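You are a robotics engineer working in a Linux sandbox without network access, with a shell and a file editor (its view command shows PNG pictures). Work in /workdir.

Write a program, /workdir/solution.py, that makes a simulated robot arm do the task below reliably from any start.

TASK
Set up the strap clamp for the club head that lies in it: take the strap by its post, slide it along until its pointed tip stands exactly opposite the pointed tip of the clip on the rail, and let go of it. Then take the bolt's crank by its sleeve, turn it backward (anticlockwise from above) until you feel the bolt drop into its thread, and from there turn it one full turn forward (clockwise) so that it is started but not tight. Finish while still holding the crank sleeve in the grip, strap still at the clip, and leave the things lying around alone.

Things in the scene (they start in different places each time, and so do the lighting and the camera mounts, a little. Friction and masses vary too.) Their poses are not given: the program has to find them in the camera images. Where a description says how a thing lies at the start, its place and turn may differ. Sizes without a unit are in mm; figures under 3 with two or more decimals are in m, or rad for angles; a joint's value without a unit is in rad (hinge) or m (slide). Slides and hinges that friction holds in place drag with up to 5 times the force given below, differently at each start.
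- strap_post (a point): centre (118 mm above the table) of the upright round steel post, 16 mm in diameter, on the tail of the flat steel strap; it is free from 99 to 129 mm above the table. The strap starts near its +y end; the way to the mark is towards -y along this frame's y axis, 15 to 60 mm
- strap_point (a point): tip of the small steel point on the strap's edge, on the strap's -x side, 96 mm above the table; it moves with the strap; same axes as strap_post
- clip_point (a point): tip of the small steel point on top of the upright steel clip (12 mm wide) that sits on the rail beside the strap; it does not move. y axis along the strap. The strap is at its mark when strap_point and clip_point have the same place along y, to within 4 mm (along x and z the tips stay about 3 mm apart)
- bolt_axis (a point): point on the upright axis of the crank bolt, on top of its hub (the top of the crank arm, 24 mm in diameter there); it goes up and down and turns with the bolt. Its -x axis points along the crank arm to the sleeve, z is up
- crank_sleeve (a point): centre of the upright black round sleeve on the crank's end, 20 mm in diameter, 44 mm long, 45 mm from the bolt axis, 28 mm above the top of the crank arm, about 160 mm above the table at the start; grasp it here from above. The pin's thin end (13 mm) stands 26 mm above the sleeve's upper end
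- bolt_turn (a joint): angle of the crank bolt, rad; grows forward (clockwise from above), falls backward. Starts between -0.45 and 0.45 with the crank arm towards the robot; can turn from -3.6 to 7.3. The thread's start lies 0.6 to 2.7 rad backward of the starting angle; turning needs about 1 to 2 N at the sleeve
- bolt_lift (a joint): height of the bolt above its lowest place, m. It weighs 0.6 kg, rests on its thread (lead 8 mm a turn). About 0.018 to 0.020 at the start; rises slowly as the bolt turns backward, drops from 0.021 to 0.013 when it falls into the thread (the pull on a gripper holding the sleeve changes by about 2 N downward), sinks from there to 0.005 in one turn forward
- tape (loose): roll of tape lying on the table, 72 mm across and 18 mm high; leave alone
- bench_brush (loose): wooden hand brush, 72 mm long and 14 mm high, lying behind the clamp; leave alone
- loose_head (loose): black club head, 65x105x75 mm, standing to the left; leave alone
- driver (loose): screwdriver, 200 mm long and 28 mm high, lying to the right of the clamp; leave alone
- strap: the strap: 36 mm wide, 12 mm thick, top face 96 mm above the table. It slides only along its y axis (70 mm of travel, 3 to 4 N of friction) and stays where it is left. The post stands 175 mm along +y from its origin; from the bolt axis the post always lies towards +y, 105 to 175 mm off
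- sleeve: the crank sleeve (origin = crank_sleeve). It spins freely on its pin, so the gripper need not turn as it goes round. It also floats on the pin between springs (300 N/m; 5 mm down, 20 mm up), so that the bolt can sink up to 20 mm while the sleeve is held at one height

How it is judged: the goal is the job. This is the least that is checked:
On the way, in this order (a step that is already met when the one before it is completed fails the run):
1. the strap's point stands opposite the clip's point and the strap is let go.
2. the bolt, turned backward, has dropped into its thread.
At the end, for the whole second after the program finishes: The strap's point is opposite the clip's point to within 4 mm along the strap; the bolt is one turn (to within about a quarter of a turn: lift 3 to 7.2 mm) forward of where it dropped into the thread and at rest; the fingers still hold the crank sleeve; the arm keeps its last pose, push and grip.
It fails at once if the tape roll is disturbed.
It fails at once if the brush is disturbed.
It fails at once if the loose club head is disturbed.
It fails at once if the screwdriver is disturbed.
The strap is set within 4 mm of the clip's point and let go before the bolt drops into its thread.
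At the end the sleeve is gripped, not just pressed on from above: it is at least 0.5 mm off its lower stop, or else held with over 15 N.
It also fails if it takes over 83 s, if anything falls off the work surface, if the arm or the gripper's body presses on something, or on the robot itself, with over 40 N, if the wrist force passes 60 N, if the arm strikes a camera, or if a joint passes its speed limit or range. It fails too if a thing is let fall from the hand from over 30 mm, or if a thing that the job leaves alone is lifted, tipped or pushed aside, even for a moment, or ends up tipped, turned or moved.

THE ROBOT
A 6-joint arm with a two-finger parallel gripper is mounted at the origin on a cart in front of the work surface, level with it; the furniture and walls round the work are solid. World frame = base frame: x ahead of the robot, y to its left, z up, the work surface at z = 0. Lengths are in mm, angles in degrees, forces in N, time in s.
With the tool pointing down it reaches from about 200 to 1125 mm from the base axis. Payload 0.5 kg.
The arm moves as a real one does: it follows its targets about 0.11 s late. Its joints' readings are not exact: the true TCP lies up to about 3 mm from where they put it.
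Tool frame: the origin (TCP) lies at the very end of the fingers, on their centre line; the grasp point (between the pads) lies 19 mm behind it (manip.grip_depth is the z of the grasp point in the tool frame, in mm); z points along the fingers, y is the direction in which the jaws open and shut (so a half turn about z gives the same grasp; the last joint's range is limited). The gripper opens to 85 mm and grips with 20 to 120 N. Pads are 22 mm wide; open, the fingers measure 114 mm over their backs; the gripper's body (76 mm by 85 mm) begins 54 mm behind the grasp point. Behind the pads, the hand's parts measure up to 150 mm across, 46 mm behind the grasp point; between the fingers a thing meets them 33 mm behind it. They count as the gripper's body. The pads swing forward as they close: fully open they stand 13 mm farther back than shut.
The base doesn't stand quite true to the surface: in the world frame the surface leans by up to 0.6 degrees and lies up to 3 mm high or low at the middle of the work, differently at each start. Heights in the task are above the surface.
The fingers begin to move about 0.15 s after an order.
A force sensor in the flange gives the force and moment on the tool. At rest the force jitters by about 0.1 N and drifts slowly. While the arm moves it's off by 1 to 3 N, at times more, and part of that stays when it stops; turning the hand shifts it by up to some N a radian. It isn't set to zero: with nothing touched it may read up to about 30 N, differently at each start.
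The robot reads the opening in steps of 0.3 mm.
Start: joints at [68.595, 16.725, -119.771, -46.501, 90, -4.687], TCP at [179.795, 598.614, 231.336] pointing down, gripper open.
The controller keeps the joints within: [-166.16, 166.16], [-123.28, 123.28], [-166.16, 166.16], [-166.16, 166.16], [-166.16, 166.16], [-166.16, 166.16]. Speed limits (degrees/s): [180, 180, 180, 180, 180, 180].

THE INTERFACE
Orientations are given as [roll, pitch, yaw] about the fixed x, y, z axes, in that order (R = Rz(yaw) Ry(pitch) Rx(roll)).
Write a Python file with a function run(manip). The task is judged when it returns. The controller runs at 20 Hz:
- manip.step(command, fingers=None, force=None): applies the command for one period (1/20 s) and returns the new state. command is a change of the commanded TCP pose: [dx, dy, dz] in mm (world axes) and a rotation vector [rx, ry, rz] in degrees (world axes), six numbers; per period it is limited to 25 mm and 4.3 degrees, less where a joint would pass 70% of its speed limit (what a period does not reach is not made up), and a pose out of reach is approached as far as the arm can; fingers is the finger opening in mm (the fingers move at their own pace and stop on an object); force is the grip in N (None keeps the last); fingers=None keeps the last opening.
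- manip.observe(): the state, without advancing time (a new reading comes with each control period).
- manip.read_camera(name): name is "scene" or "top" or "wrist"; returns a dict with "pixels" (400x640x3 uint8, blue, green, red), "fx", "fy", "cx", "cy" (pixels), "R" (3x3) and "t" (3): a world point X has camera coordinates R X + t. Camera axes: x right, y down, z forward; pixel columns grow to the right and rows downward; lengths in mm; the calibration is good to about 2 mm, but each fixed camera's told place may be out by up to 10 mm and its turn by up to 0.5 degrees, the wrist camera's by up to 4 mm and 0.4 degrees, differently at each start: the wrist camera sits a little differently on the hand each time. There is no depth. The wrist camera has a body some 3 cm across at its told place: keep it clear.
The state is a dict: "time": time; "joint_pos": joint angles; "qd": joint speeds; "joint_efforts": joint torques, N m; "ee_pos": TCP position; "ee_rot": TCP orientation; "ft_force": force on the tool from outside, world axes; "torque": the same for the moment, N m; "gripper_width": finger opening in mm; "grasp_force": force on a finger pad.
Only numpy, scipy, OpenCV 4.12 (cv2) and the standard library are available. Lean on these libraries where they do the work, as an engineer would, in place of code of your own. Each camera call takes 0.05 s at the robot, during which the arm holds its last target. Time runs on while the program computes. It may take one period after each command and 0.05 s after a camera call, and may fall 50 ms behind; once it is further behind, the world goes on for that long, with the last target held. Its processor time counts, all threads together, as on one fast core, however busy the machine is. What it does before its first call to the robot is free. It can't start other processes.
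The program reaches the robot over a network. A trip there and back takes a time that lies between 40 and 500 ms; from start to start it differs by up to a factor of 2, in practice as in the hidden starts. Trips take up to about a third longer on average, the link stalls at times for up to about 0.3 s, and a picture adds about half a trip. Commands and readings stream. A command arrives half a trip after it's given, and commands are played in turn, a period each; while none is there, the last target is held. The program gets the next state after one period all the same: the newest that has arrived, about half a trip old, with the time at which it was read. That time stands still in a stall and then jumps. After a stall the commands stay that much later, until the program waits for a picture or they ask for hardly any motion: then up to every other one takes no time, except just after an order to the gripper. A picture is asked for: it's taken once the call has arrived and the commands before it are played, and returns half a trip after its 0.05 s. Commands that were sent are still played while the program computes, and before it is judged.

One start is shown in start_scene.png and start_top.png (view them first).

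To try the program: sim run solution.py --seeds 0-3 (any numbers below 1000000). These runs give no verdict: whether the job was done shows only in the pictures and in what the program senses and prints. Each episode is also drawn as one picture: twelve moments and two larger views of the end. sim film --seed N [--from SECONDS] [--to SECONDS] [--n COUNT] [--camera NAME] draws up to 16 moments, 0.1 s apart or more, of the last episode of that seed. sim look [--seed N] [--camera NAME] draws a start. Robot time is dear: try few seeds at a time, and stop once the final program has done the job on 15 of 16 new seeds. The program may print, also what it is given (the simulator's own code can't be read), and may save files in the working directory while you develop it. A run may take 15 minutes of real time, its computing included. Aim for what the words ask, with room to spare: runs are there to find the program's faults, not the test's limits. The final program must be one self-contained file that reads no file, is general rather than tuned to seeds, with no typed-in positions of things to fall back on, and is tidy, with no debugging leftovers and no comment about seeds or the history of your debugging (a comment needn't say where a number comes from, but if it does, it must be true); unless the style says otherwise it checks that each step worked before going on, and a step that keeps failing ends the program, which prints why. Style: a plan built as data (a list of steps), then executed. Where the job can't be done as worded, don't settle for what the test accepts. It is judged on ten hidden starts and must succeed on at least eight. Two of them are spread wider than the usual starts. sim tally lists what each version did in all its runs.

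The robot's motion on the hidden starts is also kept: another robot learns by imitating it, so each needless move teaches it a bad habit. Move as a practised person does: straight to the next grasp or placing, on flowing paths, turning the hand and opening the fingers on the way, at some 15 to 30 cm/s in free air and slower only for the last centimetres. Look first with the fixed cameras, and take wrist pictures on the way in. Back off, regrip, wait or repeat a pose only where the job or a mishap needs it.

View /workdir/start_scene.png

View /workdir/start_top.png

```bash
cd /workdir; ls -la; sim --help; sim run --help; sim look --help; sim film --help; nproc; python3 -V
```

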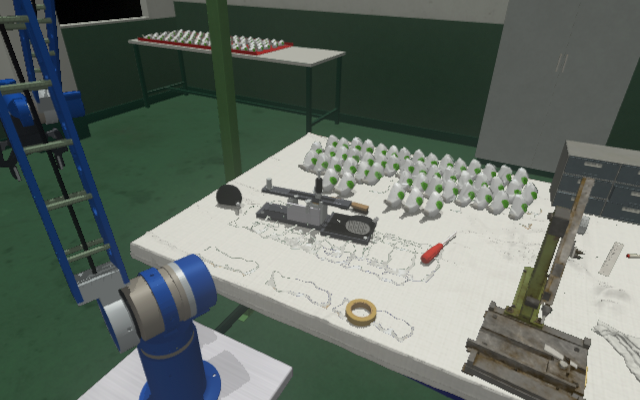

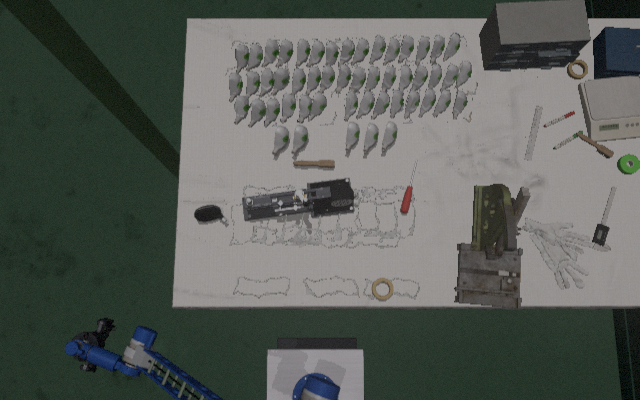

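```text
total 732
drwxr-xr-x  3 agent agent   4096 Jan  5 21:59 .
drwxr-xr-x 23 root  root    4096 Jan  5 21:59 ..
drwxr-xr-x  2 agent agent   4096 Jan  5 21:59 pics
-rw-r--r--  1 agent agent 323262 Jan  1  1970 start_scene.png
-rw-r--r--  1 agent agent 410877 Jan  1  1970 start_top.png
usage: sim [-h] {run,look,film,tally} ...

positional arguments:
  {run,look,film,tally}

options:
  -h, --help            show this help message and exit
usage: sim run [-h] [--seeds SEEDS] [--film] program

positional arguments:
  program

options:
  -h, --help     show this help message and exit
  --seeds SEEDS
  --film
usage: sim look [-h] [--seed SEED] [--camera CAMERA]

options:
  -h, --help       show this help message and exit
  --seed SEED
  --camera CAMERA
usage: sim film [-h] [--seed SEED] [--from START] [--to STOP] [--n N]
                [--camera CAMERA]

options:
  -h, --help       show this help message and exit
  --seed SEED
  --from START
  --to STOP
  --n N
  --camera CAMERA
4
Python 3.13.15
```

```bash
cd /workdir; for s in 0 1 2 3; do for c in top scene; do sim look --seed $s --camera $c; done; done; sim look --seed 0 --camera wrist; ls pics; python3 -c "
import cv2,numpy as np
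a=cv2.imread('start_scene.png')[160:260,240:400];b=cv2.imread('start_top.png')[150:250,220:380]
cv2.imwrite('z.png',np.vstack([cv2.resize(x,None,fx=7,fy=7,interpolation=cv2.INTER_CUBIC) for x in (a,b)]))"
```

View /workdir/z.png

```text
picture: /workdir/pics/look_1.png
picture: /workdir/pics/look_2.png
picture: /workdir/pics/look_3.png
picture: /workdir/pics/look_4.png
picture: /workdir/pics/look_5.png
picture: /workdir/pics/look_6.png
picture: /workdir/pics/look_7.png
picture: /workdir/pics/look_8.png
picture: /workdir/pics/look_9.png
look_1.png
look_2.png
look_3.png
look_4.png
look_5.png
look_6.png
look_7.png
look_8.png
look_9.png
```

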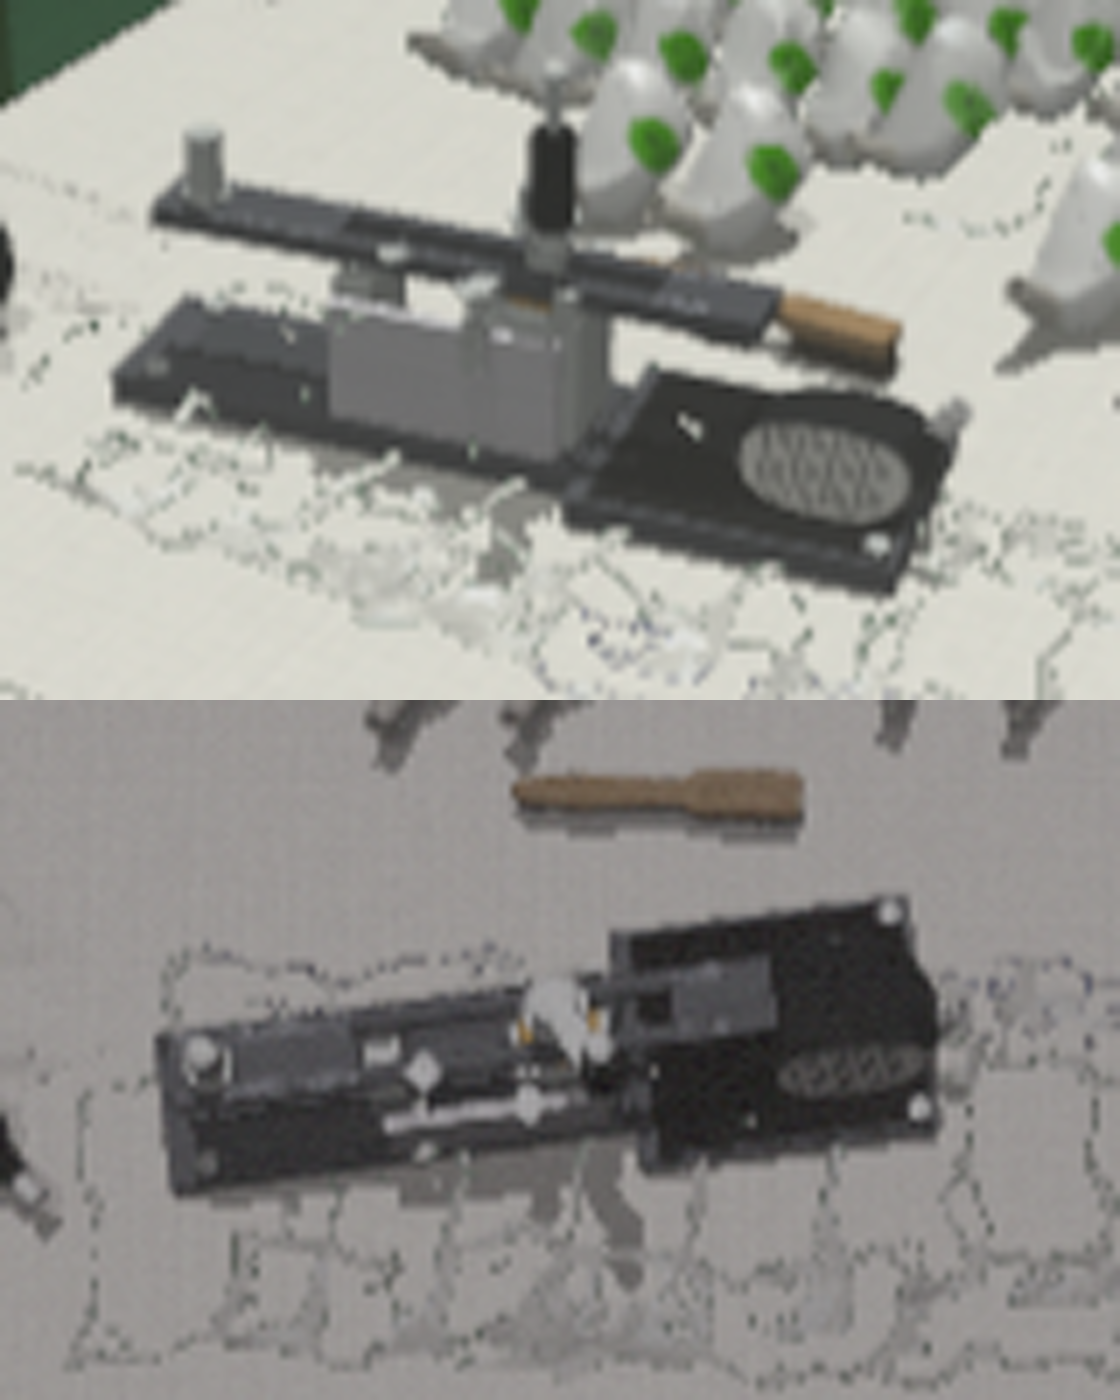

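```bash
cd /workdir; python3 -c "
import cv2,numpy as np
I=[cv2.imread(f'pics/look_{i}.png') for i in range(1,10)]
print([i.shape for i in I])
cv2.imwrite('z.png',np.vstack([np.hstack(I[i:i+3]) for i in (0,3,6)]))"
```

View /workdir/z.png

```text
[(400, 640, 3), (400, 640, 3), (400, 640, 3), (400, 640, 3), (400, 640, 3), (400, 640, 3), (400, 640, 3), (400, 640, 3), (400, 640, 3)]
```

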